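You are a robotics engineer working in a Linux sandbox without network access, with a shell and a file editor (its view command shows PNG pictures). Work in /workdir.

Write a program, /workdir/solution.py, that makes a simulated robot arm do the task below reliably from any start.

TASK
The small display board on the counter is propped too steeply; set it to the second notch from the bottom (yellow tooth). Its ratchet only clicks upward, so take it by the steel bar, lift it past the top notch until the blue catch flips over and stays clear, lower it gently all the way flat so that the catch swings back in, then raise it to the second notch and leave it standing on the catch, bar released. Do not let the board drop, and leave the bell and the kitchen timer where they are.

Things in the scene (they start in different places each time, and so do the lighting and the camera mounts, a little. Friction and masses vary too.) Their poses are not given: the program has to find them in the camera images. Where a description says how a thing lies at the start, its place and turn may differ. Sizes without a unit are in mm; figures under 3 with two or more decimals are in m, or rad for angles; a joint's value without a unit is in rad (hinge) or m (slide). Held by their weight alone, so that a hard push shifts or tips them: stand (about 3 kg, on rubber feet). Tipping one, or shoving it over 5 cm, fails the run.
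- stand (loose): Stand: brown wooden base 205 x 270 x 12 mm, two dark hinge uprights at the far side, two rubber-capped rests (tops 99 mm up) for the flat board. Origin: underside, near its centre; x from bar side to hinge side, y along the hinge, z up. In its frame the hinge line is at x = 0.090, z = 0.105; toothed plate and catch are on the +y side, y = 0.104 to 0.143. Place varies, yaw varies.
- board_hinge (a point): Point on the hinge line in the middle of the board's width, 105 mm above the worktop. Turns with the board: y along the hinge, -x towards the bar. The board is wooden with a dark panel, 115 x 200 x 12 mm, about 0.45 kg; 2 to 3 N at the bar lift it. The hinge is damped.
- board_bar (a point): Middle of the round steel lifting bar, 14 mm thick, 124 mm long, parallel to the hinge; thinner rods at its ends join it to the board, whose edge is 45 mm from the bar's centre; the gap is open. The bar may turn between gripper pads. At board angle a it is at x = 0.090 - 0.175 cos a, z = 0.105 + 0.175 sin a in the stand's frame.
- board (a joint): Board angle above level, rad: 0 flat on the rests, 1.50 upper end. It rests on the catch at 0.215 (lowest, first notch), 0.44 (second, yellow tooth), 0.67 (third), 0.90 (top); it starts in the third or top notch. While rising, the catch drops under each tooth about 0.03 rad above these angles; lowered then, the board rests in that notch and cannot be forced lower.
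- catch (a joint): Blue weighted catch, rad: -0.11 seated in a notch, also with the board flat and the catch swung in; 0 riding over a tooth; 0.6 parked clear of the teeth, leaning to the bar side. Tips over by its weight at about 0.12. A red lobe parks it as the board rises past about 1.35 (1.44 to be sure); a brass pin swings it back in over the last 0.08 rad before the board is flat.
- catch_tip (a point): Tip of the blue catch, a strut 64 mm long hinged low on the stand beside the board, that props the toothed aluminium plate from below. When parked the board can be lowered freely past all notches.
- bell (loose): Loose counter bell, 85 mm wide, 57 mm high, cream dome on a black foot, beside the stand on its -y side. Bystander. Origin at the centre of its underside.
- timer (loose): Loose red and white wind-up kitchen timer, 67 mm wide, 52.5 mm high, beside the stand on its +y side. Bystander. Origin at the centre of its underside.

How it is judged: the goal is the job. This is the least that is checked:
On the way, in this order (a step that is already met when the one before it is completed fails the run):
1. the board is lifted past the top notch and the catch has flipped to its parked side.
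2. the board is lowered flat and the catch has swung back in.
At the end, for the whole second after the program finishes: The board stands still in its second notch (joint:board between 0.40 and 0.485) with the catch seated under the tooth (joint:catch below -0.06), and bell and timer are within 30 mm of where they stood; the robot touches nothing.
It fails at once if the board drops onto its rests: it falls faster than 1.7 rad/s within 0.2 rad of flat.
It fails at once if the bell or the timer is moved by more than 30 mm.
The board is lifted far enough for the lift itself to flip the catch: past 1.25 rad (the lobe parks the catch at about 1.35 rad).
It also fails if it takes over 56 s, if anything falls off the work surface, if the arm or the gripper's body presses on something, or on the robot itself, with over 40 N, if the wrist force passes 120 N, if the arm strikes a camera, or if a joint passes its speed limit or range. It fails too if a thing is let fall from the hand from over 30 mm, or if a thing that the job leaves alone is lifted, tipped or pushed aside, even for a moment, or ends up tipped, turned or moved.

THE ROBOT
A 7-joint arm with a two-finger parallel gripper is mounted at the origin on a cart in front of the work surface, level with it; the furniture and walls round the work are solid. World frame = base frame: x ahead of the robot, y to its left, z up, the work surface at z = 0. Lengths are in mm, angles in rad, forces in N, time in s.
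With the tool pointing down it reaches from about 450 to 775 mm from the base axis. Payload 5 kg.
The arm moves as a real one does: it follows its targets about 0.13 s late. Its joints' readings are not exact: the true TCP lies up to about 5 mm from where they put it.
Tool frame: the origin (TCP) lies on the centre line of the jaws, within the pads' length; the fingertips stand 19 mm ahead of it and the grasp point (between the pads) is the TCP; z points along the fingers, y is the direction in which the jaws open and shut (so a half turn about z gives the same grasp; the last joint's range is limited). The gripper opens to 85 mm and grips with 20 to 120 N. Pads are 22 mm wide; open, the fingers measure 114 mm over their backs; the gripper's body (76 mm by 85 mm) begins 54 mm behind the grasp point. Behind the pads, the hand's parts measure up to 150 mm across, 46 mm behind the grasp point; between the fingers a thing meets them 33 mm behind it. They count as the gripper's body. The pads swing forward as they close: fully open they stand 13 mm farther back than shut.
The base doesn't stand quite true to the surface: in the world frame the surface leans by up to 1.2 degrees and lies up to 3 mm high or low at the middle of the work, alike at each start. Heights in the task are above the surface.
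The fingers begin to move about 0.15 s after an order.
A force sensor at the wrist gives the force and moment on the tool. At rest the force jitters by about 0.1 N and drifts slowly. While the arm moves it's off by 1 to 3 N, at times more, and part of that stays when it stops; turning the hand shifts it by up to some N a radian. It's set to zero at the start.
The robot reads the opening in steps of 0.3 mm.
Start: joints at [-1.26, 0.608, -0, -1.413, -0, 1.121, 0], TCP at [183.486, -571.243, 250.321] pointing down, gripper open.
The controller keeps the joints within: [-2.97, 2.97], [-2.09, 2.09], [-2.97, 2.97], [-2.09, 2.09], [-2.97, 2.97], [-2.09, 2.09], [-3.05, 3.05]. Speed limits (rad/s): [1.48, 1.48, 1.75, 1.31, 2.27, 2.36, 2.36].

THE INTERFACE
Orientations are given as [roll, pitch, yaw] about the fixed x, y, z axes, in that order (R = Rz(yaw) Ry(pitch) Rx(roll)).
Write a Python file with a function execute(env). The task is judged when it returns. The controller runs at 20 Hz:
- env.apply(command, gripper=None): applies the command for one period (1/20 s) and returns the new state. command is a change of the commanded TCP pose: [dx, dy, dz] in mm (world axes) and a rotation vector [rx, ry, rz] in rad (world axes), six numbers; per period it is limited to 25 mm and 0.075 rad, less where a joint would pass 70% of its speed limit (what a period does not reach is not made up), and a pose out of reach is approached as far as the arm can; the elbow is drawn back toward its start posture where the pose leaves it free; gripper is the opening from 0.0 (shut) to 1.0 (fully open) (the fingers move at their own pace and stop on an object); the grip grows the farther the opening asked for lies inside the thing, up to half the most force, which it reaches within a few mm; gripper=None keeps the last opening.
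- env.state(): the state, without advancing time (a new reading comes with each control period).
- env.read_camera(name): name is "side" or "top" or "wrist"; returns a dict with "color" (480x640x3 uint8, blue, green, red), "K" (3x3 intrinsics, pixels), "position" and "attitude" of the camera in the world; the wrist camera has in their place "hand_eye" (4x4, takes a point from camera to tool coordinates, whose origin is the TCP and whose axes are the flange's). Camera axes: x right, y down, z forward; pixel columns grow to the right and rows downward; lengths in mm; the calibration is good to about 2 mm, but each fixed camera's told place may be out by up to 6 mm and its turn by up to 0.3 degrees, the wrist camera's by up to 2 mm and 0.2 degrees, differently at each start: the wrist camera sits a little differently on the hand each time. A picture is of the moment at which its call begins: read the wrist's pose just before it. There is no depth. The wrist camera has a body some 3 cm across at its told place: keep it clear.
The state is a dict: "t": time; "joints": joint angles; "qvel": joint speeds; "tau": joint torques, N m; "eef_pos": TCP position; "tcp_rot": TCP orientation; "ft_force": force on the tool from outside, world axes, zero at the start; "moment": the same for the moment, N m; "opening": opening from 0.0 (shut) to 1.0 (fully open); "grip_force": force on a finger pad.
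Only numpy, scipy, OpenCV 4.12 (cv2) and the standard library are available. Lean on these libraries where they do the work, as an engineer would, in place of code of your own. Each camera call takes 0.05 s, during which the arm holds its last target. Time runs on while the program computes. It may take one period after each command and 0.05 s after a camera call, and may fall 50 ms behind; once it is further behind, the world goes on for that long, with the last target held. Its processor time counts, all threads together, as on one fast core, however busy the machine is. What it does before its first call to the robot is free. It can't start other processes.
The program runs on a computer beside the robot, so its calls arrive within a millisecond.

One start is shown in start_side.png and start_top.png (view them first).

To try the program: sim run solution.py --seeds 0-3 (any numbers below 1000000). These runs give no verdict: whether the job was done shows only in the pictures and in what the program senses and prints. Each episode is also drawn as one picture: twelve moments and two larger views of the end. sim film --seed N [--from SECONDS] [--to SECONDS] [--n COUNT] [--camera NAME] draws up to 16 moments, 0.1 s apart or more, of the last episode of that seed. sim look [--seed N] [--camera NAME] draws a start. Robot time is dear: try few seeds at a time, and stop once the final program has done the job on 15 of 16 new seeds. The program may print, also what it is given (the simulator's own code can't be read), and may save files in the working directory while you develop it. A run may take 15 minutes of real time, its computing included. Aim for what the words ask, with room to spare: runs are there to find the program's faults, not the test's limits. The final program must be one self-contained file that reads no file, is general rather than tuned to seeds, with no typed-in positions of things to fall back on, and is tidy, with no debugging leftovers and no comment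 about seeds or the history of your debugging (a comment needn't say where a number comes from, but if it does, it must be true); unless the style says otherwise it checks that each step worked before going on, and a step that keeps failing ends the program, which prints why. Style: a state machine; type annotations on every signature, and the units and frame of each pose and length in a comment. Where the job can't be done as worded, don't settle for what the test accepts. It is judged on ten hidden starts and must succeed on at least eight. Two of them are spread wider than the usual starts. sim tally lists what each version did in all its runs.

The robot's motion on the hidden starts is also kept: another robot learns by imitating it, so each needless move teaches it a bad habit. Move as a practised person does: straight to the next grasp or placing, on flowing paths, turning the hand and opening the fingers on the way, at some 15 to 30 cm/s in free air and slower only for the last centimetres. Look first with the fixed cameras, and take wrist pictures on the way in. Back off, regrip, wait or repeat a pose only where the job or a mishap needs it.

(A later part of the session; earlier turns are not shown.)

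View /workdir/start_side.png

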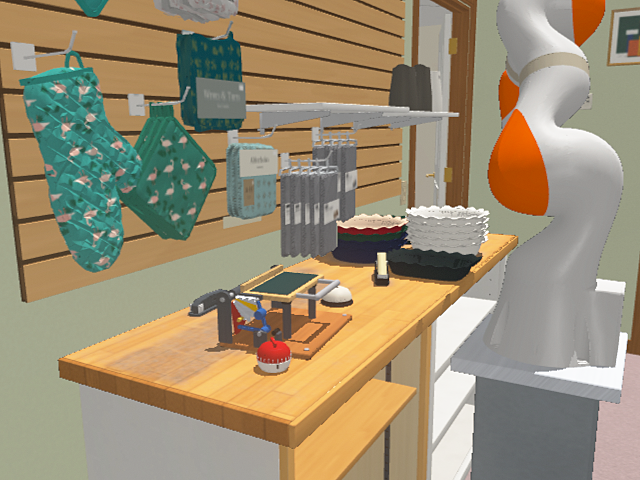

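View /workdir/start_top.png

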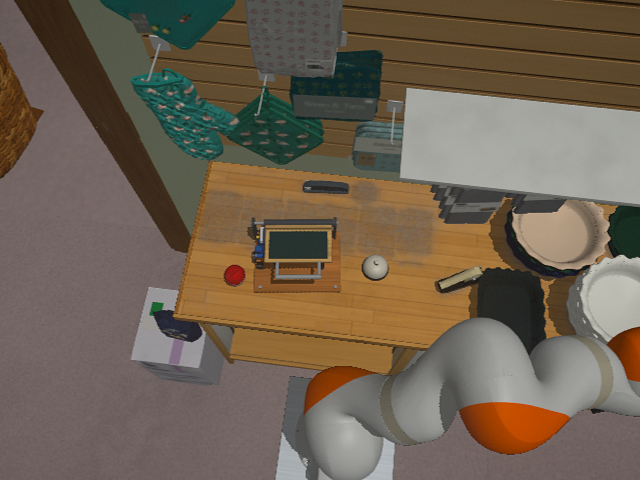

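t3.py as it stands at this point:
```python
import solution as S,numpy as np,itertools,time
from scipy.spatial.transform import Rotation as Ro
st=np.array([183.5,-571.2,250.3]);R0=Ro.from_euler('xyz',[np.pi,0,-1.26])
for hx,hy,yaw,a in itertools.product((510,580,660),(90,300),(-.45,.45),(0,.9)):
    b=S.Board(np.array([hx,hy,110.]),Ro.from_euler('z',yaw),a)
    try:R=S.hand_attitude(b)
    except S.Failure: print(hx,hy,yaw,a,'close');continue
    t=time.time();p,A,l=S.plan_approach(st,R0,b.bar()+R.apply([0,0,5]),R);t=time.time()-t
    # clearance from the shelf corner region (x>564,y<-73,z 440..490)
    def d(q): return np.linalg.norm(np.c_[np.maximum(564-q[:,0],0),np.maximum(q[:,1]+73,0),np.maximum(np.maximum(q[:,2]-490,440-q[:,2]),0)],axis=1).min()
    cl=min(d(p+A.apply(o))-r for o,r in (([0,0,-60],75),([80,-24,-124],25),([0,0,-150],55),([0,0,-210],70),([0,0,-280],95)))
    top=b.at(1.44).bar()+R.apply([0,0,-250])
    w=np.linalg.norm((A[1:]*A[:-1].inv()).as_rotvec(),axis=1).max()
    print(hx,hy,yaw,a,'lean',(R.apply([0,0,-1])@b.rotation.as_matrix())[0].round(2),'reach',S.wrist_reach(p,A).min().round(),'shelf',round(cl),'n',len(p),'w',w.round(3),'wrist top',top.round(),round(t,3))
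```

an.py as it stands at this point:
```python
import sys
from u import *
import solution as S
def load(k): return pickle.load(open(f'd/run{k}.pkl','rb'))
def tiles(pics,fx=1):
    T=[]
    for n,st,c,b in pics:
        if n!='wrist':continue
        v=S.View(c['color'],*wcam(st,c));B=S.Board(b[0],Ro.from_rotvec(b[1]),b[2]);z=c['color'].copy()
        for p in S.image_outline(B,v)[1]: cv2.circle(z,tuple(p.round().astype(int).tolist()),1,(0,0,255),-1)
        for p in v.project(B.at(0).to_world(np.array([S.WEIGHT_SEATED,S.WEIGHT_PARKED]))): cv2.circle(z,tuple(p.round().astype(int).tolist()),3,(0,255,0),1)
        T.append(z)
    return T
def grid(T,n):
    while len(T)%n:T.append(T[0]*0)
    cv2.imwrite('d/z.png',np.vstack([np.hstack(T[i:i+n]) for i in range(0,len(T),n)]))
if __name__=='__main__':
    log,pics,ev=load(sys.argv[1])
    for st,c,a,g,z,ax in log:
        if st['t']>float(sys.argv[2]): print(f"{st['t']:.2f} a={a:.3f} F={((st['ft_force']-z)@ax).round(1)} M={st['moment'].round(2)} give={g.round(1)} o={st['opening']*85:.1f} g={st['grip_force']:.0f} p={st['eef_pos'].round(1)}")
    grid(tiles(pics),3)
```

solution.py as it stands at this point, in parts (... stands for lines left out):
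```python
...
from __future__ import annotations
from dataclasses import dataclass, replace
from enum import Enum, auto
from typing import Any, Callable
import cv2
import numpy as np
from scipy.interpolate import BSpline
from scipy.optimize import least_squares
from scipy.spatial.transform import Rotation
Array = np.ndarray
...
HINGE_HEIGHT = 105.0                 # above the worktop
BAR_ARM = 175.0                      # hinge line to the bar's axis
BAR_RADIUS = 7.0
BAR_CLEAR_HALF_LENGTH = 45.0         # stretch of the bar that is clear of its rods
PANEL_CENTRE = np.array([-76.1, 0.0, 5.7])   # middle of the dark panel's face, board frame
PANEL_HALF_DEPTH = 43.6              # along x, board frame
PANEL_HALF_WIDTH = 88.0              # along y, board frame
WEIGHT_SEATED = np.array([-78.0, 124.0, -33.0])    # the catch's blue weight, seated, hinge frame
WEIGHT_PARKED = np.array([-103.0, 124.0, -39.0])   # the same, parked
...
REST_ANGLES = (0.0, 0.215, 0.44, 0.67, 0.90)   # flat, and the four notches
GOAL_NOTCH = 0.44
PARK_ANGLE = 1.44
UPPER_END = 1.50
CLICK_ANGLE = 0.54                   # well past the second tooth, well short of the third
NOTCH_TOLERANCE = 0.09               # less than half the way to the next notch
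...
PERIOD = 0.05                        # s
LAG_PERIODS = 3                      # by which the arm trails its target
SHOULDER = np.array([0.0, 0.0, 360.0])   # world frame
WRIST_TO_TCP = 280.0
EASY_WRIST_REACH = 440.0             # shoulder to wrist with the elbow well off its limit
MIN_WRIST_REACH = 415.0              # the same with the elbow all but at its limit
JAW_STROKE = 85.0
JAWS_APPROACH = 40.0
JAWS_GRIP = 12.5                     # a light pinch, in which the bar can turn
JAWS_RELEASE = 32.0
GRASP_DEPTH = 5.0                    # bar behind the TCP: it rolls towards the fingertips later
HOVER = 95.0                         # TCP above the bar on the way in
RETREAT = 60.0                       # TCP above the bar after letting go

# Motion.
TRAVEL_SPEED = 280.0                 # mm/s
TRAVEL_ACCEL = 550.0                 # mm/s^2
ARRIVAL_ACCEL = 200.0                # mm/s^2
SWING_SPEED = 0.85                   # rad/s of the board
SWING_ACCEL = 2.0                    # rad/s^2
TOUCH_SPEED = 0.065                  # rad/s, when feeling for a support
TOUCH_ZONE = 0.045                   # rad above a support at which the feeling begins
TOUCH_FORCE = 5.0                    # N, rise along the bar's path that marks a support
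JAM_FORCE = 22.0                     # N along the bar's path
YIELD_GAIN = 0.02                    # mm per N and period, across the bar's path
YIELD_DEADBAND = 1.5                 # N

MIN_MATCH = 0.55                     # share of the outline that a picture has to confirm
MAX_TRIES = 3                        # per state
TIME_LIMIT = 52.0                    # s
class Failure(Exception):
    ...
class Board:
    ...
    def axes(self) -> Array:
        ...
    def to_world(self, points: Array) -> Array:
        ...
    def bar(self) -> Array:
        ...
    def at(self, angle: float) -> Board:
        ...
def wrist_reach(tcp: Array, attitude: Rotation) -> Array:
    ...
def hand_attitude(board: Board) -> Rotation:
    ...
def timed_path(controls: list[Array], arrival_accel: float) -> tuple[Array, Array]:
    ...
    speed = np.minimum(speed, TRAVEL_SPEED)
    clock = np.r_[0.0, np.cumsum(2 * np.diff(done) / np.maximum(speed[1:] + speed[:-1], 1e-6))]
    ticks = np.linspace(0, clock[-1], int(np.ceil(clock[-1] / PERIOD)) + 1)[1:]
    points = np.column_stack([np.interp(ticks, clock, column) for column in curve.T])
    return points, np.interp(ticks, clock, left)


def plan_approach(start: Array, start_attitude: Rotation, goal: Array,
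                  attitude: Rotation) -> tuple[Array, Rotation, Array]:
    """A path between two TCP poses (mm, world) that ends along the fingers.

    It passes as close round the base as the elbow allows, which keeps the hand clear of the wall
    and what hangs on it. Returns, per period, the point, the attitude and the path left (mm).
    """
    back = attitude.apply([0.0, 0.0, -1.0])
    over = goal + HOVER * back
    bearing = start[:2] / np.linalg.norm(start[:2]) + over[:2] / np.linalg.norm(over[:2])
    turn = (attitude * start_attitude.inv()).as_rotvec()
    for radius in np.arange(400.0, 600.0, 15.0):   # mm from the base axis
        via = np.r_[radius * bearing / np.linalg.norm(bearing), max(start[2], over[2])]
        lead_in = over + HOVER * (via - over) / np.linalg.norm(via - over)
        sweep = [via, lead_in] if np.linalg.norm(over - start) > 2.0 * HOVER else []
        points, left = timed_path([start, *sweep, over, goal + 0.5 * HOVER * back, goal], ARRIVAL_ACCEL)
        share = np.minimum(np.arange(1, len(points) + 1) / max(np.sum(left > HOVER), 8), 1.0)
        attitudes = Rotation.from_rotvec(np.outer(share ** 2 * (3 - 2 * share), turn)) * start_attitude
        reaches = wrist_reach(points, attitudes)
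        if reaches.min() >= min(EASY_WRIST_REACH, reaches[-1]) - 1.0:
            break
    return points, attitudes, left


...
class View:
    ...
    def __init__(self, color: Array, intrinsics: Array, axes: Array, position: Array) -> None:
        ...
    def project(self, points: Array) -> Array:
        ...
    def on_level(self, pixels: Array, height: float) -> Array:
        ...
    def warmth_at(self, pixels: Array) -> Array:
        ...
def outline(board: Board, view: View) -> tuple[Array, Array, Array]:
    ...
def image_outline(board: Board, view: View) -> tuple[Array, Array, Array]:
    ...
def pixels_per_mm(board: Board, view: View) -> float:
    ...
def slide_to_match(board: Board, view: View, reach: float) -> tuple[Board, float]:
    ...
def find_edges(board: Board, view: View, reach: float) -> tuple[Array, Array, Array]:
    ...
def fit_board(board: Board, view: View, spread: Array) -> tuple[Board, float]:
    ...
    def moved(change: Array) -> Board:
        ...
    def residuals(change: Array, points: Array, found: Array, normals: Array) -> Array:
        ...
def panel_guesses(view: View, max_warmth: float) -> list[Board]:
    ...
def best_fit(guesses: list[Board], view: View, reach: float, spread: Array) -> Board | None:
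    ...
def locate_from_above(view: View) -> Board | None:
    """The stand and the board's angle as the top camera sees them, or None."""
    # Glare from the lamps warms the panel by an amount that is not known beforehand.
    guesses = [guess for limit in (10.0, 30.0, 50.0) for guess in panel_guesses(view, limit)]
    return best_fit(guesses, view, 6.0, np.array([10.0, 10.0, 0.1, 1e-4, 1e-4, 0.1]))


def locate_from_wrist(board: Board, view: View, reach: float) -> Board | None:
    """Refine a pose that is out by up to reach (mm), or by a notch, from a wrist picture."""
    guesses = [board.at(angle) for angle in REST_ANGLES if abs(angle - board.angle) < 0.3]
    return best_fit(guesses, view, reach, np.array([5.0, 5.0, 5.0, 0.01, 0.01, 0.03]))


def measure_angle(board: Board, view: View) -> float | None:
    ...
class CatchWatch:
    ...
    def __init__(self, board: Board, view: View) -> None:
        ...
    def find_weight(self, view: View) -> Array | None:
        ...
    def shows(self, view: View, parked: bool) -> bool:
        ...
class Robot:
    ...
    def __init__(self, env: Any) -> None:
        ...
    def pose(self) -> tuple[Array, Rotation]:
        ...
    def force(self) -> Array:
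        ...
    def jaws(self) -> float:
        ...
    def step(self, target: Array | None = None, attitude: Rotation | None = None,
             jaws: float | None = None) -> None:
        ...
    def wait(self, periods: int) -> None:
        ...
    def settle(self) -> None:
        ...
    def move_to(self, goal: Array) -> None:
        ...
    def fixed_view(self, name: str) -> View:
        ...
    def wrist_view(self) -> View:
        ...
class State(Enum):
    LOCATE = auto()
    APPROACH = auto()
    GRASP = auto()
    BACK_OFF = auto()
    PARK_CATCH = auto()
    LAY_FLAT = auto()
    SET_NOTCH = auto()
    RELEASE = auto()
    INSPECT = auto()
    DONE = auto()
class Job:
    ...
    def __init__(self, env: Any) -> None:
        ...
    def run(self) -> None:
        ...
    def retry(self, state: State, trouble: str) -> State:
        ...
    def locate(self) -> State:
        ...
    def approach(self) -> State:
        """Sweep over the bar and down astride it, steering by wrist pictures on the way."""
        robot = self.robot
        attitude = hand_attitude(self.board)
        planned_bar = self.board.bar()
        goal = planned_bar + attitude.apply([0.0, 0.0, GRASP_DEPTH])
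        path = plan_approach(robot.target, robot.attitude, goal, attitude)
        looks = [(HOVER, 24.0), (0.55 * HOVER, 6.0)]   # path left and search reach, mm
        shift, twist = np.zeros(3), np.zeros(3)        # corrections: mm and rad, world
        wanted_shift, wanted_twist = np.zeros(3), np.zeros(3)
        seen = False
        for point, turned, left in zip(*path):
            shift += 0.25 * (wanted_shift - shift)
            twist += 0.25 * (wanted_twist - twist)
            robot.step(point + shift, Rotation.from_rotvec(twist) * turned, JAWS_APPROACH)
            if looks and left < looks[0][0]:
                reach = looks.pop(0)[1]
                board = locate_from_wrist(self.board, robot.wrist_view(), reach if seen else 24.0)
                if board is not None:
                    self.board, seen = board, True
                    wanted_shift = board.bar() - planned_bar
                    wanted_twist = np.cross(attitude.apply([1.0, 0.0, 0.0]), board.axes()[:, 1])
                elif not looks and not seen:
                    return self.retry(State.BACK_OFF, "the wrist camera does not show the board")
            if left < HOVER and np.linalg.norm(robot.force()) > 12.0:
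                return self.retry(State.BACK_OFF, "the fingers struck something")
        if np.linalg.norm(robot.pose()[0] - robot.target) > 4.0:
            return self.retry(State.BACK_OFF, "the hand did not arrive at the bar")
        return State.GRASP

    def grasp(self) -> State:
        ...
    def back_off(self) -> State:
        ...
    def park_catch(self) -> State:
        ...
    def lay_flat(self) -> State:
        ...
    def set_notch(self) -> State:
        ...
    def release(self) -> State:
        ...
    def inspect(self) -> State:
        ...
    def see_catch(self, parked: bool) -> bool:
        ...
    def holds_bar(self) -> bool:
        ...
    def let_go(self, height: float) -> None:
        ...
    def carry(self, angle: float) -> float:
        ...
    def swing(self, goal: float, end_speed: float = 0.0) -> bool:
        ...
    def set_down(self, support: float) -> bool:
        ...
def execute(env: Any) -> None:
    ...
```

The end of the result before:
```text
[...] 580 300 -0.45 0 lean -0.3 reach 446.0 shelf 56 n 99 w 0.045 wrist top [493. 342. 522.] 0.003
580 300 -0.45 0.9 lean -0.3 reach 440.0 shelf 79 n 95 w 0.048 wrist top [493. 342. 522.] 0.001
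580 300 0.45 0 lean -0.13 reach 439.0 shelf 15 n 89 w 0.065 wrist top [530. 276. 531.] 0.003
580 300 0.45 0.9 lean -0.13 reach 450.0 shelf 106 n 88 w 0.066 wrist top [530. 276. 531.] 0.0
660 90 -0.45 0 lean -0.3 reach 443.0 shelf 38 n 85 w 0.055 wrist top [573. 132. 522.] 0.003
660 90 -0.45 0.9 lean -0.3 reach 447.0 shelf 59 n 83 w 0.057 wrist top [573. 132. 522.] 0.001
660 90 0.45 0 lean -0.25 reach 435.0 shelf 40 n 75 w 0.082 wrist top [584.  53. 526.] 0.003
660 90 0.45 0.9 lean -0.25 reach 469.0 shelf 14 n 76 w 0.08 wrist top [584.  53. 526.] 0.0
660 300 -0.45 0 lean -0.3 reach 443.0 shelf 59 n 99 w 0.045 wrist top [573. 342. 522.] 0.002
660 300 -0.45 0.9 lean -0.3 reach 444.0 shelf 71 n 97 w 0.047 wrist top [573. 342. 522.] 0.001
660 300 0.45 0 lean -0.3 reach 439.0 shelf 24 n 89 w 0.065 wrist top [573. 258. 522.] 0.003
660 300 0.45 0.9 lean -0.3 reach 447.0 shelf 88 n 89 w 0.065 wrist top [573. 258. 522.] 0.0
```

```bash
cd /workdir; python3 - <<'E'
s=open('solution.py').read()
def rep(a,b):
    global s
    assert a in s,a
    s=s.replace(a,b)
def between(a,b,new):
    global s
    i=s.index(a);j=s.index(b,i);s=s[:i]+new+s[j:]
rep('''def plan_approach(''','''def timed_turn(start: Rotation, goal: Rotation, arm_swing: float, periods: int, total: int) -> Rotation:
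    """Attitudes (tool to world) for total periods, turning in the first periods of them.

    The hand goes the way round that is shorter for its last joint, given that the arm itself
    swings by arm_swing (rad) about the base.
    """
    first, carried = start.as_euler("xyz"), np.array([0.0, 0.0, arm_swing])
    turn = (goal.as_euler("xyz") - first - carried + np.pi) % (2 * np.pi) - np.pi + carried
    periods = max(periods, int(np.linalg.norm(turn) / (TURN_SPEED * PERIOD)) + TURN_RAMP)
    counts = np.arange(1, total + 1)
    done = np.cumsum(np.clip(np.minimum(counts, periods - counts), 0, TURN_RAMP))
    return Rotation.from_euler("xyz", first + np.outer(done / done[-1], turn))


def plan_approach(''')
between("    bearing = start[:2]","    for radius",'''    bearings = np.arctan2([start[1], over[1]], [start[0], over[0]])   # rad about the base
    half_way = np.array([np.cos(bearings.mean()), np.sin(bearings.mean())])
''')
rep("radius * bearing / np.linalg.norm(bearing)","radius * half_way")
between("        share = np.minimum(np.arange","        reaches =",'''        attitudes = timed_turn(start_attitude, attitude, bearings[1] - bearings[0],
                               int(np.sum(left > HOVER)), len(points))
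''')
rep("SWING_SPEED =","TURN_SPEED = 1.35                    # rad/s of the hand\nTURN_RAMP = 8                        # periods in which the hand's turn starts and stops\nSWING_SPEED =")
open('solution.py','w').write(s)
E
python3 t3.py | cut -c1-70; cat solution.py wrap.txt > dev.py; sim run dev.py --seeds 22;sim run dev.py --seeds 3; sim run dev.py --seeds 30;  python3 an2.py 3 4 5; python3 an.py 5 4.3 | cut -c1-120|awk 'NR%2'
```

```text
510 90 -0.45 0 lean 0.27 reach 440.0 shelf 49 n 80 w 0.046 wrist top [
510 90 -0.45 0.9 lean 0.27 reach 486.0 shelf 65 n 78 w 0.048 wrist top
510 90 0.45 0 lean 0.33 reach 438.0 shelf 26 n 70 w 0.069 wrist top [5
510 90 0.45 0.9 lean 0.33 reach 512.0 shelf 44 n 73 w 0.069 wrist top 
510 300 -0.45 0 lean -0.3 reach 443.0 shelf 59 n 99 w 0.034 wrist top 
510 300 -0.45 0.9 lean -0.3 reach 445.0 shelf 87 n 95 w 0.036 wrist to
510 300 0.45 0 lean 0.08 reach 440.0 shelf 51 n 86 w 0.057 wrist top [
510 300 0.45 0.9 lean 0.08 reach 458.0 shelf 114 n 87 w 0.056 wrist to
580 90 -0.45 0 lean -0.07 reach 439.0 shelf 44 n 83 w 0.043 wrist top 
580 90 -0.45 0.9 lean -0.07 reach 458.0 shelf 91 n 80 w 0.046 wrist to
580 90 0.45 0 lean 0.07 reach 440.0 shelf 47 n 71 w 0.068 wrist top [5
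580 90 0.45 0.9 lean 0.07 reach 484.0 shelf 48 n 74 w 0.068 wrist top 
580 300 -0.45 0 lean -0.3 reach 447.0 shelf 56 n 98 w 0.034 wrist top 
580 300 -0.45 0.9 lean -0.3 reach 440.0 shelf 93 n 95 w 0.036 wrist to
580 300 0.45 0 lean -0.13 reach 439.0 shelf 16 n 89 w 0.054 wrist top 
580 300 0.45 0.9 lean -0.13 reach 441.0 shelf 108 n 88 w 0.055 wrist t
660 90 -0.45 0 lean -0.3 reach 440.0 shelf 39 n 84 w 0.043 wrist top [
660 90 -0.45 0.9 lean -0.3 reach 446.0 shelf 77 n 83 w 0.044 wrist top
660 90 0.45 0 lean -0.25 reach 435.0 shelf 41 n 75 w 0.069 wrist top [
660 90 0.45 0.9 lean -0.25 reach 443.0 shelf 14 n 76 w 0.069 wrist top
660 300 -0.45 0 lean -0.3 reach 444.0 shelf 60 n 98 w 0.034 wrist top 
660 300 -0.45 0.9 lean -0.3 reach 444.0 shelf 86 n 96 w 0.035 wrist to
660 300 0.45 0 lean -0.3 reach 439.0 shelf 25 n 89 w 0.054 wrist top [
660 300 0.45 0.9 lean -0.3 reach 445.0 shelf 77 n 89 w 0.054 wrist top
seed 22: ran (15.2 s)
  peaks (forces smoothed over 0.04 s; joint_speed as a share of its limit): {'wrist_N': 23.23, 'joint_speed': 0.42}
  printed:
    done: the board stands on the catch at 0.44 rad
    locate t=0.10 h=[582.  227.6 105. ] e=[-0.     0.     0.217] a=0.000 give=[0. 0. 0.] jaws=85.1 gf=0
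    approach t=4.40 h=[581.9 232.5 110.1] e=[ 0.004 -0.011  0.224] a=0.000 give=[0. 0. 0.] jaws=39.9 gf=0
    grasp t=4.80 h=[581.9 232.5 110.1] e=[ 0.004 -0.011  0.224] a=0.000 give=[ 0.2  0.  -5. ] jaws=13.0 gf=25
    park_catch t=7.00 h=[581.9 232.5 110.1] e=[ 0.004 -0.011  0.224] a=1.440 give=[1.6 0.3 2.8] jaws=13.0 gf=22
    lay_flat t=10.45 h=[581.9 232.5 110.1] e=[ 0.004 -0.011  0.224] a=0.000 give=[ 0.2  0.2 -2.1] jaws=13.0 gf=28
    set_notch t=12.85 h=[581.9 232.5 110.1] e=[ 0.004 -0.011  0.224] a=0.440 give=[ 0.3  0.2 -0.5] jaws=13.0 gf=25
    release t=13.80 h=[581.9 232.5 110.1] e=[ 0.004 -0.011  0.224] a=0.440 give=[ 0.3  0.2 -0.5] jaws=31.9 gf=0
    inspect t=13.90 h=[581.9 232.5 110.1] e=[ 0.004 -0.011  0.224] a=0.440 give=[ 0.3  0.2 -0.5] jaws=31.9 gf=0
    log 3
seed 22 drawn, picture: /workdir/pics/film_7_22.png
1 run
seed 3: ran (14.3 s)
  peaks (forces smoothed over 0.04 s; joint_speed as a share of its limit): {'wrist_N': 23.61, 'joint_speed': 0.44}
  printed:
    done: the board stands on the catch at 0.44 rad
    locate t=0.10 h=[539.5 201.3 105. ] e=[ 0.   -0.    0.37] a=0.670 give=[0. 0. 0.] jaws=85.1 gf=0
    approach t=4.20 h=[540.3 208.4 110.6] e=[ 0.002 -0.013  0.373] a=0.670 give=[0. 0. 0.] jaws=39.9 gf=0
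    grasp t=4.60 h=[540.3 208.4 110.6] e=[ 0.002 -0.013  0.373] a=0.670 give=[-0.6 -0.3 -5. ] jaws=13.0 gf=25
    park_catch t=6.00 h=[540.3 208.4 110.6] e=[ 0.002 -0.013  0.373] a=1.440 give=[ 0.7  0.2 -0.8] jaws=13.0 gf=23
    lay_flat t=9.45 h=[540.3 208.4 110.6] e=[ 0.002 -0.013  0.373] a=0.000 give=[-1.3 -0.3 -5.8] jaws=13.0 gf=29
    set_notch t=11.95 h=[540.3 208.4 110.6] e=[ 0.002 -0.013  0.373] a=0.440 give=[-0.9 -0.1 -5.4] jaws=13.0 gf=27
    release t=12.90 h=[540.3 208.4 110.6] e=[ 0.002 -0.013  0.373] a=0.440 give=[-0.9 -0.1 -5.4] jaws=31.9 gf=0
    inspect t=13.00 h=[540.3 208.4 110.6] e=[ 0.002 -0.013  0.373] a=0.440 give=[-0.9 -0.1 -5.4] jaws=31.9 gf=0
    log 4
seed 3 drawn, picture: /workdir/pics/film_8_3.png
1 run
seed 30: ran (14.0 s)
  peaks (forces smoothed over 0.04 s; joint_speed as a share of its limit): {'wrist_N': 14.4, 'joint_speed': 0.42}
  printed:
    done: the board stands on the catch at 0.44 rad
    locate t=0.10 h=[659.6 202.7 105. ] e=[ 0.    -0.     0.273] a=0.900 give=[0. 0. 0.] jaws=85.1 gf=0
    approach t=4.40 h=[671.1 209.4 105.4] e=[-0.002 -0.013  0.276] a=0.900 give=[0. 0. 0.] jaws=39.9 gf=0
    grasp t=4.80 h=[671.1 209.4 105.4] e=[-0.002 -0.013  0.276] a=0.900 give=[ 1.2  0.3 -4.7] jaws=13.0 gf=26
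    park_catch t=5.90 h=[671.1 209.4 105.4] e=[-0.002 -0.013  0.276] a=1.440 give=[ 0.5  0.1 -1.9] jaws=13.0 gf=25
    lay_flat t=9.20 h=[671.1 209.4 105.4] e=[-0.002 -0.013  0.276] a=0.000 give=[ 0.2  0.8 -5.5] jaws=13.0 gf=30
    set_notch t=11.65 h=[671.1 209.4 105.4] e=[-0.002 -0.013  0.276] a=0.440 give=[-0.4  0.5 -4.6] jaws=13.0 gf=27
    release t=12.60 h=[671.1 209.4 105.4] e=[-0.002 -0.013  0.276] a=0.440 give=[-0.4  0.5 -4.6] jaws=31.9 gf=0
    inspect t=12.70 h=[671.1 209.4 105.4] e=[-0.002 -0.013  0.276] a=0.440 give=[-0.4  0.5 -4.6] jaws=31.9 gf=0
    log 5
seed 30 drawn, picture: /workdir/pics/film_9_30.png
1 run
3 catch [(0.05, 0.0, -50), (6.95, 0.99, -39), (10.4, 0.0, -51), (13.85, 0.0, -45)] |stroke| 12.8 
   rad 10 ax 3 flatpk 26 run 1.0 grip 22-28 q4 -2.01 q6 1.15 lean -0.04
4 catch [(0.05, 0.0, -84), (5.95, 1.0, -91), (9.4, 0.0, -85), (12.95, 0.0, -87)] |stroke| 13.0 
   rad 13 ax 3 flatpk 27 run 0.9 grip 23-29 q4 -2.00 q6 1.32 lean 0.14
5 catch [(0.05, 0.0, -90), (5.85, 0.91, -89), (9.15, -0.02, -99), (12.65, -0.05, -85)] |stroke| 12.1 
   rad 11 ax 4 flatpk 16 run 1.2 grip 25-30 q4 -2.01 q6 1.12 lean -0.27
4.35 a=0.900 F=[ 0.8  0.  -0.1] M=[-0.07  0.27  0.01] give=[0. 0. 0.] o=39.9 g=0 p=[564.8 179.5 239.7]
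4.45 a=0.900 F=[ 0.1 -0.7 -0.2] M=[-0.07  0.28  0.04] give=[0. 0. 0.] o=39.9 g=0 p=[565.5 179.7 237.4]
4.55 a=0.900 F=[-0.1 -0.7  0. ] M=[-0.07  0.29  0.02] give=[0. 0. 0.] o=39.9 g=0 p=[565.8 179.8 236.5]
4.65 a=0.900 F=[0.  0.  0.1] M=[-0.07  0.29  0.03] give=[ 1.2  0.3 -4.7] o=26.9 g=0 p=[565.9 179.8 236.4]
4.75 a=0.900 F=[-4.4  0.1 -0.5] M=[-0.17  0.66  0.03] give=[ 1.2  0.3 -4.7] o=13.3 g=19 p=[565.9 179.8 236.3]
4.85 a=0.905 F=[-2.7  0.1 -0.5] M=[-0.13  0.57  0.03] give=[ 1.2  0.3 -4.7] o=13.0 g=26 p=[565.8 179.8 236.3]
4.95 a=0.930 F=[ 0.   0.7 -2.1] M=[-0.12  0.68  0.03] give=[ 1.1  0.3 -4.5] o=13.0 g=26 p=[566.6 180.  237. ]
5.05 a=0.975 F=[ 5.3  1.3 -3. ] M=[-0.07  0.65  0.04] give=[ 1.   0.3 -4.2] o=13.0 g=26 p=[569.4 180.8 239.5]
5.15 a=1.040 F=[ 5.1  1.  -4.1] M=[-0.11  0.86  0.02] give=[ 1.   0.3 -3.9] o=13.0 g=26 p=[574.9 182.3 243.8]
5.25 a=1.123 F=[ 2.   0.8 -4.1] M=[-0.26  1.18  0.02] give=[ 0.9  0.3 -3.5] o=13.0 g=26 p=[583.5 184.8 249.9]
5.35 a=1.208 F=[ 1.6  0.5 -4.1] M=[-0.29  1.19 -0.01] give=[ 0.8  0.2 -2.9] o=13.0 g=26 p=[594.8 188.  256.9]
5.45 a=1.291 F=[ 3.1 -0.1 -1.3] M=[-0.3   1.05  0.01] give=[ 0.6  0.2 -2.3] o=13.0 g=25 p=[607.5 191.6 263.6]
5.55 a=1.358 F=[ 5.4  0.5 -2.1] M=[-0.31  1.01 -0.  ] give=[ 0.5  0.2 -2. ] o=13.0 g=25 p=[620.2 195.2 268.9]
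5.65 a=1.405 F=[ 7.9 -0.3 -0.8] M=[-0.32  1.01 -0.  ] give=[ 0.5  0.1 -1.8] o=13.0 g=25 p=[631.1 198.3 272.6]
5.75 a=1.433 F=[ 5.6 -0.4 -0.9] M=[-0.38  1.05 -0.02] give=[ 0.5  0.1 -1.8] o=13.0 g=25 p=[639.3 200.6 274.8]
5.85 a=1.440 F=[ 1.8 -0.3 -2.3] M=[-0.37  0.92 -0.02] give=[ 0.5  0.1 -1.9] o=13.0 g=25 p=[644.4 202.  275.8]
6.00 a=1.425 F=[ 3.3 -0.  -1.3] M=[-0.39  1.   -0.03] give=[ 0.5  0.1 -1.9] o=13.0 g=25 p=[646.5 202.6 276.2]
6.10 a=1.390 F=[ 3.1 -0.8 -1.1] M=[-0.32  0.83 -0.01] give=[ 0.5  0.1 -2. ] o=13.0 g=25 p=[644.5 202.1 275.8]
6.20 a=1.335 F=[ 2.8 -0.7  0.2] M=[-0.22  0.36 -0.02] give=[ 0.5  0.1 -2.1] o=13.0 g=25 p=[639.4 200.6 274.9]
6.30 a=1.260 F=[ 1.2 -0.9  2.1] M=[-0.05 -0.36 -0.01] give=[ 0.5  0.1 -2.1] o=13.0 g=25 p=[631.3 198.3 273.1]
6.40 a=1.175 F=[-0.4  0.2  2.6] M=[-0.01 -0.45 -0.05] give=[ 0.5  0.1 -2.1] o=13.0 g=26 p=[620.2 195.2 269.9]
6.50 a=1.090 F=[-1.2  0.2  3.6] M=[ 0.05 -0.45 -0.02] give=[ 0.5  0.1 -2.1] o=13.0 g=26 p=[607.4 191.6 264.9]
6.60 a=1.005 F=[-1.   0.7  2.6] M=[ 0.08 -0.36 -0.  ] give=[ 0.5  0.1 -2.1] o=13.0 g=26 p=[594.6 188.  258.7]
6.70 a=0.920 F=[-1.6 -0.2  1. ] M=[ 0.08 -0.09  0.02] give=[ 0.5  0.1 -2.1] o=13.0 g=26 p=[582.2 184.5 251.2]
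6.80 a=0.835 F=[0.2 0.8 2.3] M=[ 0.2  -0.34  0.02] give=[ 0.5  0.1 -2.1] o=13.0 g=26 p=[570.5 181.2 242.8]
6.90 a=0.750 F=[-0.6  1.4  0.8] M=[ 0.22 -0.17  0.04] give=[ 0.5  0.1 -2.1] o=13.0 g=26 p=[559.4 178.1 233.3]
7.00 a=0.665 F=[0.3 1.6 1.8] M=[ 0.34 -0.3   0.05] give=[ 0.5  0.1 -2.1] o=13.0 g=26 p=[549.3 175.2 222.8]
7.10 a=0.580 F=[-1.2  2.2  1.7] M=[0.28 0.   0.08] give=[ 0.5  0.2 -2.1] o=13.0 g=26 p=[539.9 172.5 211.6]
7.20 a=0.495 F=[-1.2  3.1  1.1] M=[ 0.35 -0.01  0.08] give=[ 0.5  0.2 -2.1] o=13.0 g=27 p=[531.5 170.2 199.5]
7.30 a=0.410 F=[-3.4  1.7  1.7] M=[0.28 0.34 0.09] give=[ 0.5  0.2 -2.1] o=13.0 g=27 p=[524.2 168.1 186.8]
7.40 a=0.325 F=[1.  2.4 2.1] M=[ 0.45 -0.11  0.11] give=[ 0.4  0.2 -2.1] o=13.0 g=27 p=[517.9 166.3 173.4]
7.50 a=0.240 F=[-0.4  2.7  0.7] M=[0.53 0.04 0.13] give=[ 0.4  0.3 -2.1] o=13.0 g=27 p=[512.7 164.9 159.6]
7.60 a=0.161 F=[-1.5  3.7  0.6] M=[0.57 0.16 0.15] give=[ 0.4  0.4 -2.1] o=13.0 g=28 p=[508.6 163.8 145.4]
7.70 a=0.103 F=[-1.   3.2 -1. ] M=[0.56 0.2  0.15] give=[ 0.4  0.5 -2.1] o=13.0 g=28 p=[505.8 163.1 132.2]
7.80 a=0.064 F=[-0.3  3.2 -0.2] M=[0.52 0.18 0.14] give=[ 0.3  0.5 -2.1] o=13.0 g=28 p=[504.2 162.7 121.5]
7.90 a=0.046 F=[-0.1  3.  -0.4] M=[0.48 0.05 0.1 ] give=[ 0.3  0.6 -2.1] o=13.0 g=28 p=[503.6 162.5 114.3]
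8.00 a=0.042 F=[-0.2  3.   0. ] M=[0.43 0.01 0.08] give=[ 0.3  0.7 -2.1] o=13.0 g=28 p=[503.3 162.5 110.4]
8.10 a=0.035 F=[-0.2  2.2  0.3] M=[0.3  0.12 0.07] give=[ 0.3  0.7 -2.1] o=13.0 g=28 p=[503.2 162.5 108.7]
8.20 a=0.029 F=[-0.9  1.7  1.2] M=[0.24 0.16 0.07] give=[ 0.3  0.7 -2.1] o=13.0 g=28 p=[503.1 162.5 107.5]
8.30 a=0.022 F=[-1.4  1.6  0.7] M=[0.22 0.18 0.06] give=[ 0.3  0.7 -2.1] o=13.0 g=28 p=[503.1 162.5 106.3]
8.40 a=0.016 F=[-1.   1.7  0.2] M=[0.21 0.24 0.07] give=[ 0.3  0.7 -2.1] o=13.0 g=28 p=[503.  162.5 105.2]
8.50 a=0.009 F=[-1.2  1.8  0.2] M=[0.18 0.27 0.06] give=[ 0.3  0.7 -2.1] o=13.0 g=28 p=[503.  162.5 104. ]
8.60 a=0.003 F=[-1.9  1.6  0.9] M=[0.19 0.3  0.06] give=[ 0.3  0.8 -2.1] o=13.0 g=28 p=[503.  162.5 102.9]
8.70 a=-0.004 F=[-1.7  1.6  0.1] M=[0.19 0.36 0.07] give=[ 0.3  0.8 -2.1] o=13.0 g=28 p=[503.  162.5 101.7]
8.80 a=-0.010 F=[-2.5  1.9  0.5] M=[0.19 0.4  0.06] give=[ 0.2  0.8 -2.1] o=13.0 g=28 p=[502.9 162.5 100.6]
8.90 a=-0.017 F=[-2.5  1.6  0.3] M=[0.18 0.39 0.08] give=[ 0.2  0.8 -2.1] o=13.0 g=28 p=[502.9 162.5  99.4]
9.00 a=-0.023 F=[-1.8  1.7 -0.1] M=[0.16 0.4  0.06] give=[ 0.2  0.8 -2.1] o=13.0 g=28 p=[502.9 162.5  98.3]
9.10 a=-0.030 F=[-3.6  1.5  5.1] M=[0.14 0.43 0.07] give=[ 0.2  0.8 -2.1] o=13.0 g=29 p=[502.9 162.5  97.1]
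9.25 a=0.005 F=[-1.1  1.6 -0.7] M=[0.15 0.39 0.06] give=[ 0.1  0.7 -5.5] o=13.0 g=28 p=[502.9 162.5  97.2]
9.35 a=0.030 F=[ 1.3  2.1 -2.1] M=[0.26 0.08 0.07] give=[ 0.   0.7 -5.3] o=13.0 g=28 p=[502.8 162.5  98.6]
9.45 a=0.075 F=[ 3.   1.3 -3.1] M=[ 0.17 -0.07  0.04] give=[-0.1  0.7 -5. ] o=13.0 g=28 p=[502.9 162.5 102.8]
9.55 a=0.140 F=[ 5.4 -0.  -5.5] M=[ 0.08 -0.19  0.02] give=[-0.1  0.7 -4.6] o=13.0 g=28 p=[503.2 162.6 110.3]
9.65 a=0.223 F=[ 6.8 -0.  -3.9] M=[-0.01 -0.29 -0.02] give=[-0.1  0.7 -4.1] o=13.0 g=28 p=[504.2 162.9 121.4]
9.75 a=0.307 F=[ 7.  -0.8 -4.9] M=[-0.13 -0.16 -0.02] give=[-0.   0.7 -3.5] o=13.0 g=27 p=[506.4 163.4 135.1]
9.85 a=0.391 F=[ 7.5 -1.2 -4.1] M=[-0.22 -0.26 -0.06] give=[ 0.   0.8 -3.1] o=13.0 g=27 p=[509.8 164.4 149.7]
9.95 a=0.458 F=[ 8.6 -1.8 -3.1] M=[-0.31 -0.4  -0.07] give=[ 0.2  0.8 -2.7] o=13.0 g=27 p=[514.2 165.6 163.7]
10.05 a=0.505 F=[ 9.3 -1.7 -4.1] M=[-0.36 -0.45 -0.09] give=[ 0.3  0.8 -2.5] o=13.0 g=26 p=[518.8 166.9 175.3]
10.15 a=0.533 F=[11.  -2.7 -2.7] M=[-0.38 -0.53 -0.1 ] give=[ 0.6  0.9 -2.5] o=13.0 g=26 p=[522.5 167.9 183.5]
10.25 a=0.540 F=[ 8.4 -2.3 -2.8] M=[-0.48 -0.16 -0.11] give=[ 0.9  0.9 -2.7] o=13.0 g=26 p=[525.  168.6 188.3]
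10.35 a=0.525 F=[ 2.4 -2.6 -2.7] M=[-0.6   0.47 -0.07] give=[ 1.1  0.9 -2.8] o=13.0 g=27 p=[525.9 168.9 189.8]
10.45 a=0.496 F=[-1.8 -1.5 -1.9] M=[-0.61  0.85 -0.08] give=[ 1.1  0.9 -2.8] o=13.0 g=27 p=[525.1 168.6 188.1]
10.55 a=0.485 F=[-4.2 -1.2 -1.5] M=[-0.58  0.99 -0.04] give=[ 1.1  0.9 -2.8] o=13.0 g=27 p=[523.3 168.1 184.6]
10.65 a=0.479 F=[-3.5 -1.3 -1.4] M=[-0.48  0.73 -0.05] give=[ 1.   0.9 -2.7] o=13.0 g=27 p=[522.2 167.8 182.5]
10.75 a=0.472 F=[-2.6 -1.1 -1.3] M=[-0.42  0.57 -0.05] give=[ 0.9  0.9 -2.7] o=13.0 g=27 p=[521.6 167.6 181.4]
10.85 a=0.466 F=[-2.1 -1.3 -1. ] M=[-0.38  0.42 -0.04] give=[ 0.9  0.8 -2.7] o=13.0 g=27 p=[521.1 167.5 180.4]
10.95 a=0.459 F=[-2.  -1.2 -0.7] M=[-0.36  0.36 -0.04] give=[ 0.9  0.8 -2.7] o=13.0 g=27 p=[520.6 167.4 179.4]
11.05 a=0.453 F=[-2.3 -1.1 -0.3] M=[-0.33  0.3  -0.03] give=[ 0.9  0.8 -2.6] o=13.0 g=27 p=[520.1 167.2 178.4]
11.15 a=0.446 F=[-2.5 -1.1 -0. ] M=[-0.3   0.26 -0.04] give=[ 0.8  0.8 -2.6] o=13.0 g=27 p=[519.6 167.1 177.4]
11.25 a=0.440 F=[-2.4 -0.9  0.5] M=[-0.29  0.2  -0.02] give=[ 0.8  0.8 -2.6] o=13.0 g=27 p=[519.2 167.  176.4]
11.35 a=0.433 F=[-2.6 -1.2  0.7] M=[-0.26  0.15 -0.01] give=[ 0.8  0.8 -2.6] o=13.0 g=27 p=[518.7 166.8 175.4]
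11.45 a=0.427 F=[-2.3 -1.   2.4] M=[-0.23  0.02 -0.03] give=[ 0.7  0.8 -2.6] o=13.0 g=27 p=[518.3 166.7 174.4]
11.55 a=0.420 F=[-4.  -0.9  4.7] M=[-0.22 -0.06 -0.03] give=[ 0.7  0.8 -2.6] o=13.0 g=27 p=[517.9 166.6 173.4]
11.65 a=0.427 F=[-4.6 -0.7  6. ] M=[-0.15 -0.2  -0.05] give=[ 0.5  0.8 -2.5] o=13.0 g=27 p=[517.5 166.5 172.6]
11.75 a=0.440 F=[-2.2 -0.9  5. ] M=[-0.12 -0.31 -0.04] give=[-0.4  0.5 -4.6] o=13.0 g=27 p=[517.6 166.5 173. ]
11.85 a=0.440 F=[-0.2  0.6 -0.3] M=[-0.09  0.29  0.01] give=[-0.4  0.5 -4.6] o=18.9 g=0 p=[517.6 166.6 173.3]
11.95 a=0.440 F=[-0.1  0.6 -0.5] M=[-0.07  0.28  0.01] give=[-0.4  0.5 -4.6] o=31.6 g=0 p=[517.5 166.6 173.2]
12.05 a=0.440 F=[ 0.1  0.6 -1.2] M=[-0.07  0.27  0.  ] give=[-0.4  0.5 -4.6] o=31.9 g=0 p=[517.2 166.5 174.3]
12.15 a=0.440 F=[ 0.6  0.3 -1.8] M=[-0.07  0.25  0.  ] give=[-0.4  0.5 -4.6] o=31.9 g=0 p=[516.  166.1 178.8]
12.25 a=0.440 F=[-0.2  0.3 -0.8] M=[-0.07  0.29  0.03] give=[-0.4  0.5 -4.6] o=31.9 g=0 p=[513.8 165.4 188.1]
12.35 a=0.440 F=[-0.6  0.3 -0.8] M=[-0.07  0.29  0.04] give=[-0.4  0.5 -4.6] o=31.9 g=0 p=[510.6 164.4 202. ]
12.45 a=0.440 F=[-1.   0.6  0.5] M=[-0.06  0.26  0.02] give=[-0.4  0.5 -4.6] o=31.9 g=0 p=[507.2 163.3 216.4]
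12.55 a=0.440 F=[-0.8  0.4  0.8] M=[-0.07  0.26  0.02] give=[-0.4  0.5 -4.6] o=31.9 g=0 p=[504.7 162.5 227.2]
```

```bash
cd /workdir; python3 -c "
from an import *
grid(tiles(load(5)[1])+tiles(load(3)[1]),3)"; sim film --seed 30 --from 2 --to 9 --n 8 --camera top
```

View /workdir/d/z.png

View /workdir/pics/film_9_30.png

```text
picture: /workdir/pics/part_0_30.png
```

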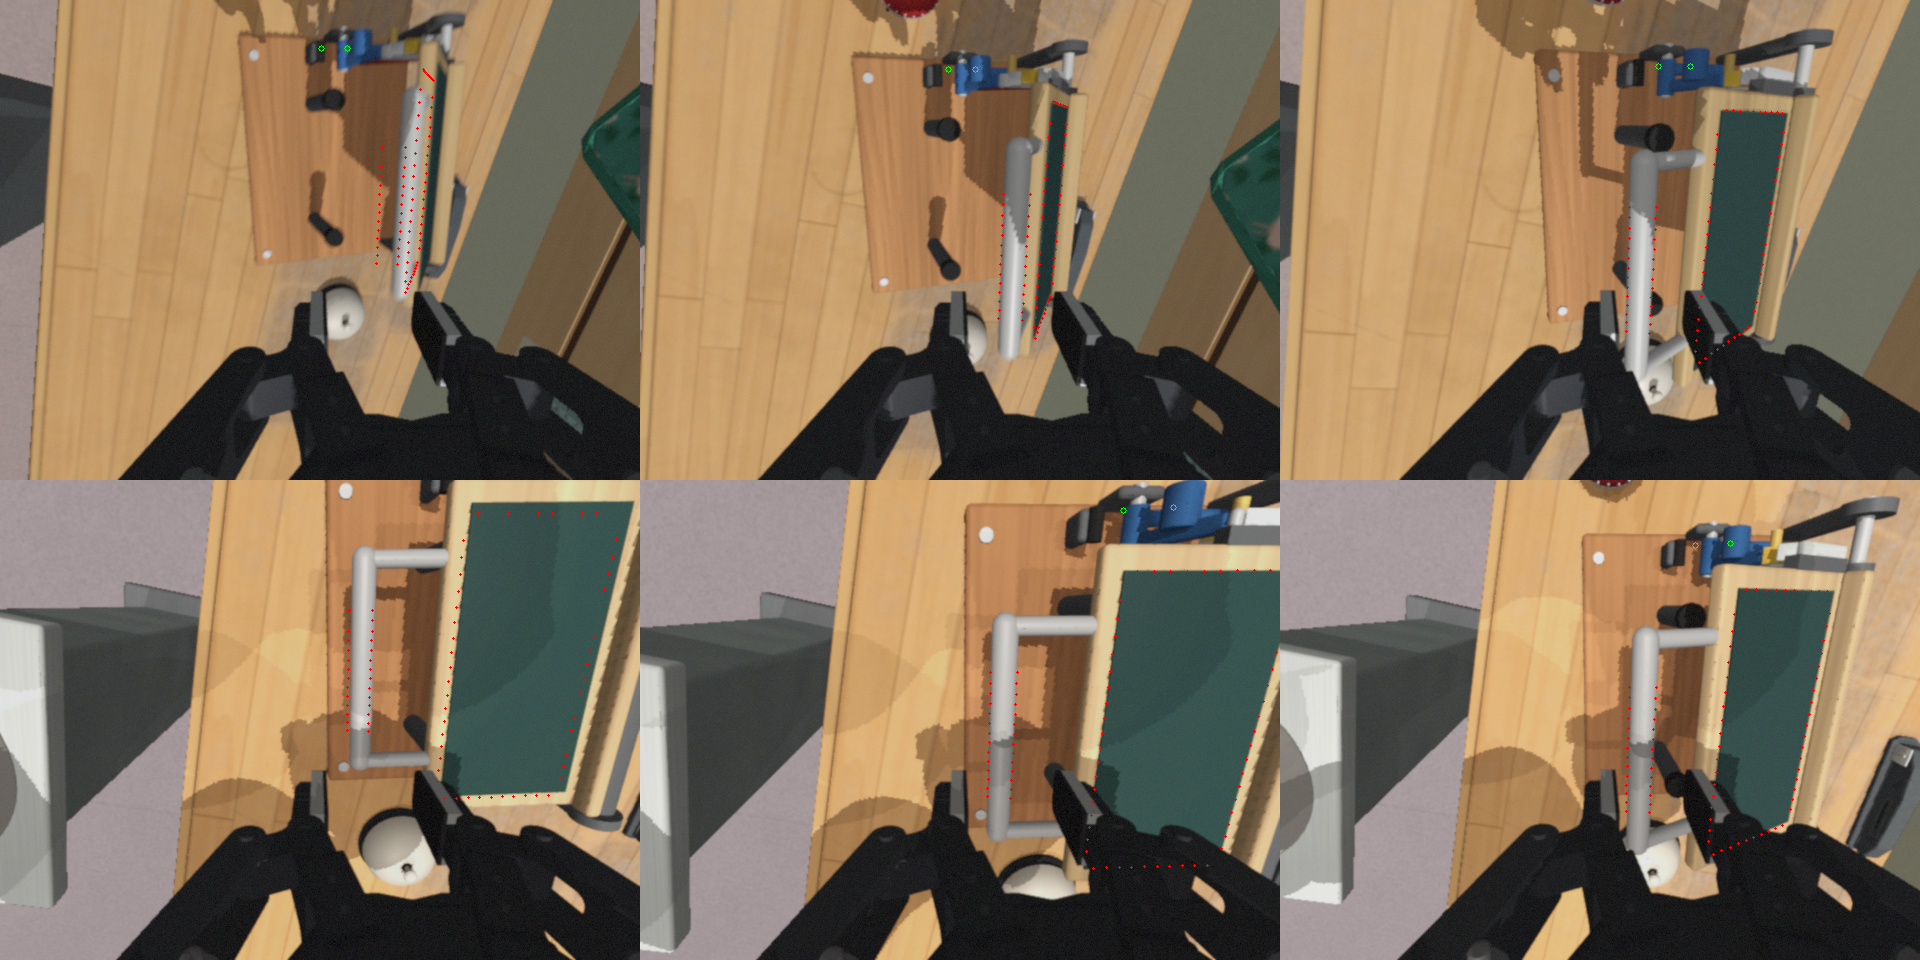

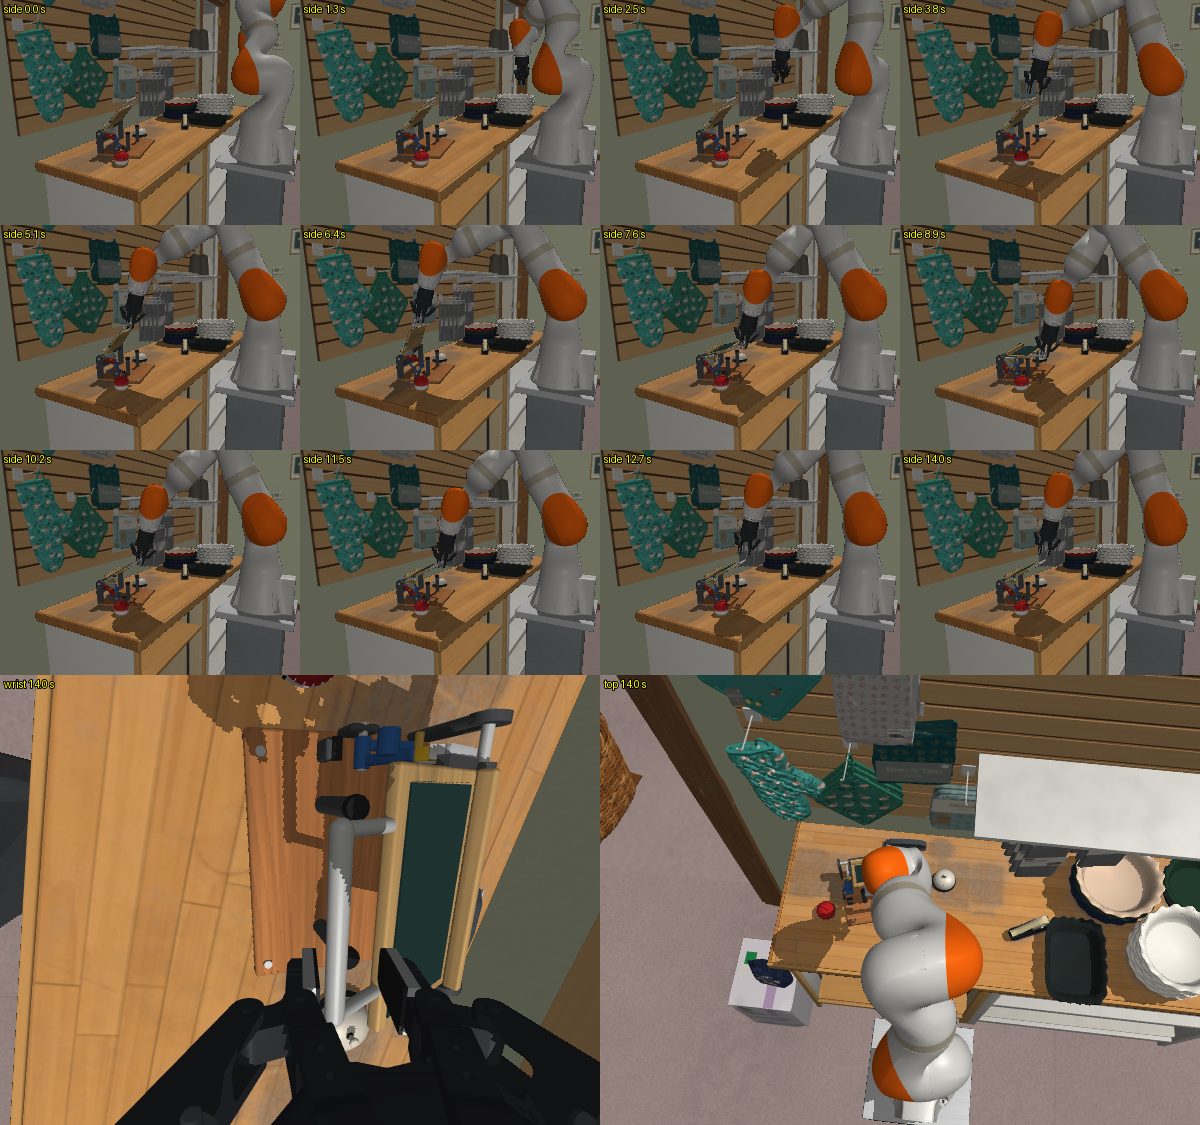

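```bash
cd /workdir; python3 - <<'E'
s=open('solution.py').read()
def rep(a,b):
    global s
    assert a in s,a
    s=s.replace(a,b)
rep("    over = goal + HOVER * back\n","    over = goal + [0.0, 0.0, HOVER]\n")
rep('''        looks = [(HOVER, 24.0), (0.55 * HOVER, 6.0)]   # path left and search reach, mm
        shift, twist = np.zeros(3), np.zeros(3)        # corrections''','''        looks = [HOVER, 0.55 * HOVER]             # path left at each picture, mm
        shift, twist = np.zeros(3), np.zeros(3)   # corrections''')
rep('''            if looks and left < looks[0][0]:
                reach = looks.pop(0)[1]
                board = locate_from_wrist(self.board, robot.wrist_view(), reach if seen else 24.0)
''','''            if looks and left < looks[0]:
                del looks[0]
                board = locate_from_wrist(self.board, robot.wrist_view())
''')
rep("def locate_from_wrist(board: Board, view: View, reach: float)","def locate_from_wrist(board: Board, view: View)")
rep("Refine a pose that is out by up to reach (mm), or by a notch, from a wrist picture.","Refine a pose that is out by up to 24 mm, or by a notch, from a wrist picture; or None.")
rep("best_fit(guesses, view, reach, np.array([5.0","best_fit(guesses, view, 24.0, np.array([5.0")
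rep("TOUCH_ZONE = 0.045 ","TOUCH_ZONE = 0.03  ")
rep("TOUCH_SPEED = 0.065","TOUCH_SPEED = 0.055")
open('solution.py','w').write(s)
E
python3 t3.py | awk '{print $8,$10}' | sort -n -k2 | head -4
cat > t4.py <<'E'
from an import *
rng=np.random.default_rng(0)
for k in sys.argv[1:]:
    log,pics,ev=load(k);W=[p for p in pics if p[0]=='wrist'];b=W[-1][3];a0=pics[1][3][2];T=S.Board(b[0],Ro.from_rotvec(b[1]),a0)
    V=[S.View(p[2]['color'],*wcam(p[1],p[2])) for p in W[:2]];E=[];N=[0,0];B1=[]
    for i in range(40):
        g=S.Board(T.hinge+rng.uniform(-1,1,3)*[16,16,8],Ro.from_euler('z',T.rotation.as_euler('xyz')[2]+rng.uniform(-.03,.03)),a0)
        for j,v in enumerate(V):
            r=S.locate_from_wrist(g,v)
            if r is None:N[j]+=1
            else:g=r
            if j==0:B1.append(np.linalg.norm(g.bar()-T.bar()))
        E.append([np.linalg.norm(g.bar()-T.bar()),np.linalg.norm(g.hinge-T.hinge),g.angle!=a0])
    E=np.array(E);print(k,a0,'none',N,'first',np.round(np.percentile(B1,[50,100]),1),'med',np.median(E,0).round(1),'max',E.max(0).round(1))
E
python3 t4.py 0 2 3 4 5
```

```text
447.0 14
439.0 31
442.0 38
438.0 45
0 0.9 none [0, 0] first [0.3 0.4] med [0.1 0.1 0. ] max [0.3 0.2 0. ]
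2 0.9 none [0, 0] first [2.3 2.5] med [0.1 0.1 0. ] max [0.4 0.3 0. ]
3 0.0 none [0, 0] first [0.3 0.4] med [0. 0. 0.] max [0.1 0.1 0. ]
4 0.67 none [0, 0] first [0.4 0.4] med [0.1 0.1 0. ] max [0.3 0.2 0. ]
5 0.9 none [0, 0] first [ 8.1 26.3] med [0.1 0.1 0. ] max [0.9 0.8 0. ]
```

```bash
cd /workdir; cat > t5.py <<'E'
from an import *
def el(B,pos):
    e=(pos-B.to_world(S.PANEL_CENTRE))@B.axes();return round(float(np.arctan2(e[2],-e[0])),2)
for k in (0,2,4,5):
    log,pics,ev=load(k);W=[p for p in pics if p[0]=='wrist'];b=W[-1][3];T=S.Board(b[0],Ro.from_rotvec(b[1]),pics[1][3][2])
    print(k,[el(T,wcam(p[1],p[2])[2]) for p in W[:2]])
st=np.array([183.5,-571.2,250.3]);R0=Ro.from_euler('xyz',[np.pi,0,-1.26])
for hx,hy,yaw in [(671,209,.27),(690,130,.45),(690,300,.45),(690,300,-.45),(690,130,-.45),(600,250,0),(554,202,-.1)]:
    b=S.Board(np.array([hx,hy,110.]),Ro.from_euler('z',yaw),.9);R=S.hand_attitude(b);p,A,l=S.plan_approach(st,R0,b.bar()+R.apply([0,0,5]),R)
    o=[]
    for L in (95,75,52):
        i=np.argmax(l<L)-2;o.append(el(b,p[i]+A[i].apply([80,-24,-124])))
    i=np.argmax(((p-b.bar())@R.as_matrix())[:,2]>-30)
    print(hx,hy,yaw,o,'offset when tips reach bar',((p[i]-b.bar())@R.as_matrix()).round(1))
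E
python3 t5.py
```

```text
0 [0.38, 0.34]
2 [0.4, 0.38]
4 [0.55, 0.58]
5 [0.1, 0.14]
671 209 0.27 [0.16, 0.19, 0.17] offset when tips reach bar [ -0.2   2.  -25.1]
690 130 0.45 [0.14, 0.17, 0.16] offset when tips reach bar [ -0.1   1.9 -24.5]
690 300 0.45 [0.15, 0.18, 0.16] offset when tips reach bar [ -0.1   1.9 -24.7]
690 300 -0.45 [0.24, 0.22, 0.17] offset when tips reach bar [-1002.1    31.2     5.8]
690 130 -0.45 [0.22, 0.22, 0.17] offset when tips reach bar [-849.2  -39.4  -16.1]
600 250 0 [0.24, 0.24, 0.21] offset when tips reach bar [ -0.2   1.5 -24.9]
554 202 -0.1 [0.36, 0.36, 0.34] offset when tips reach bar [-803.9 -181.9   -1.9]
```

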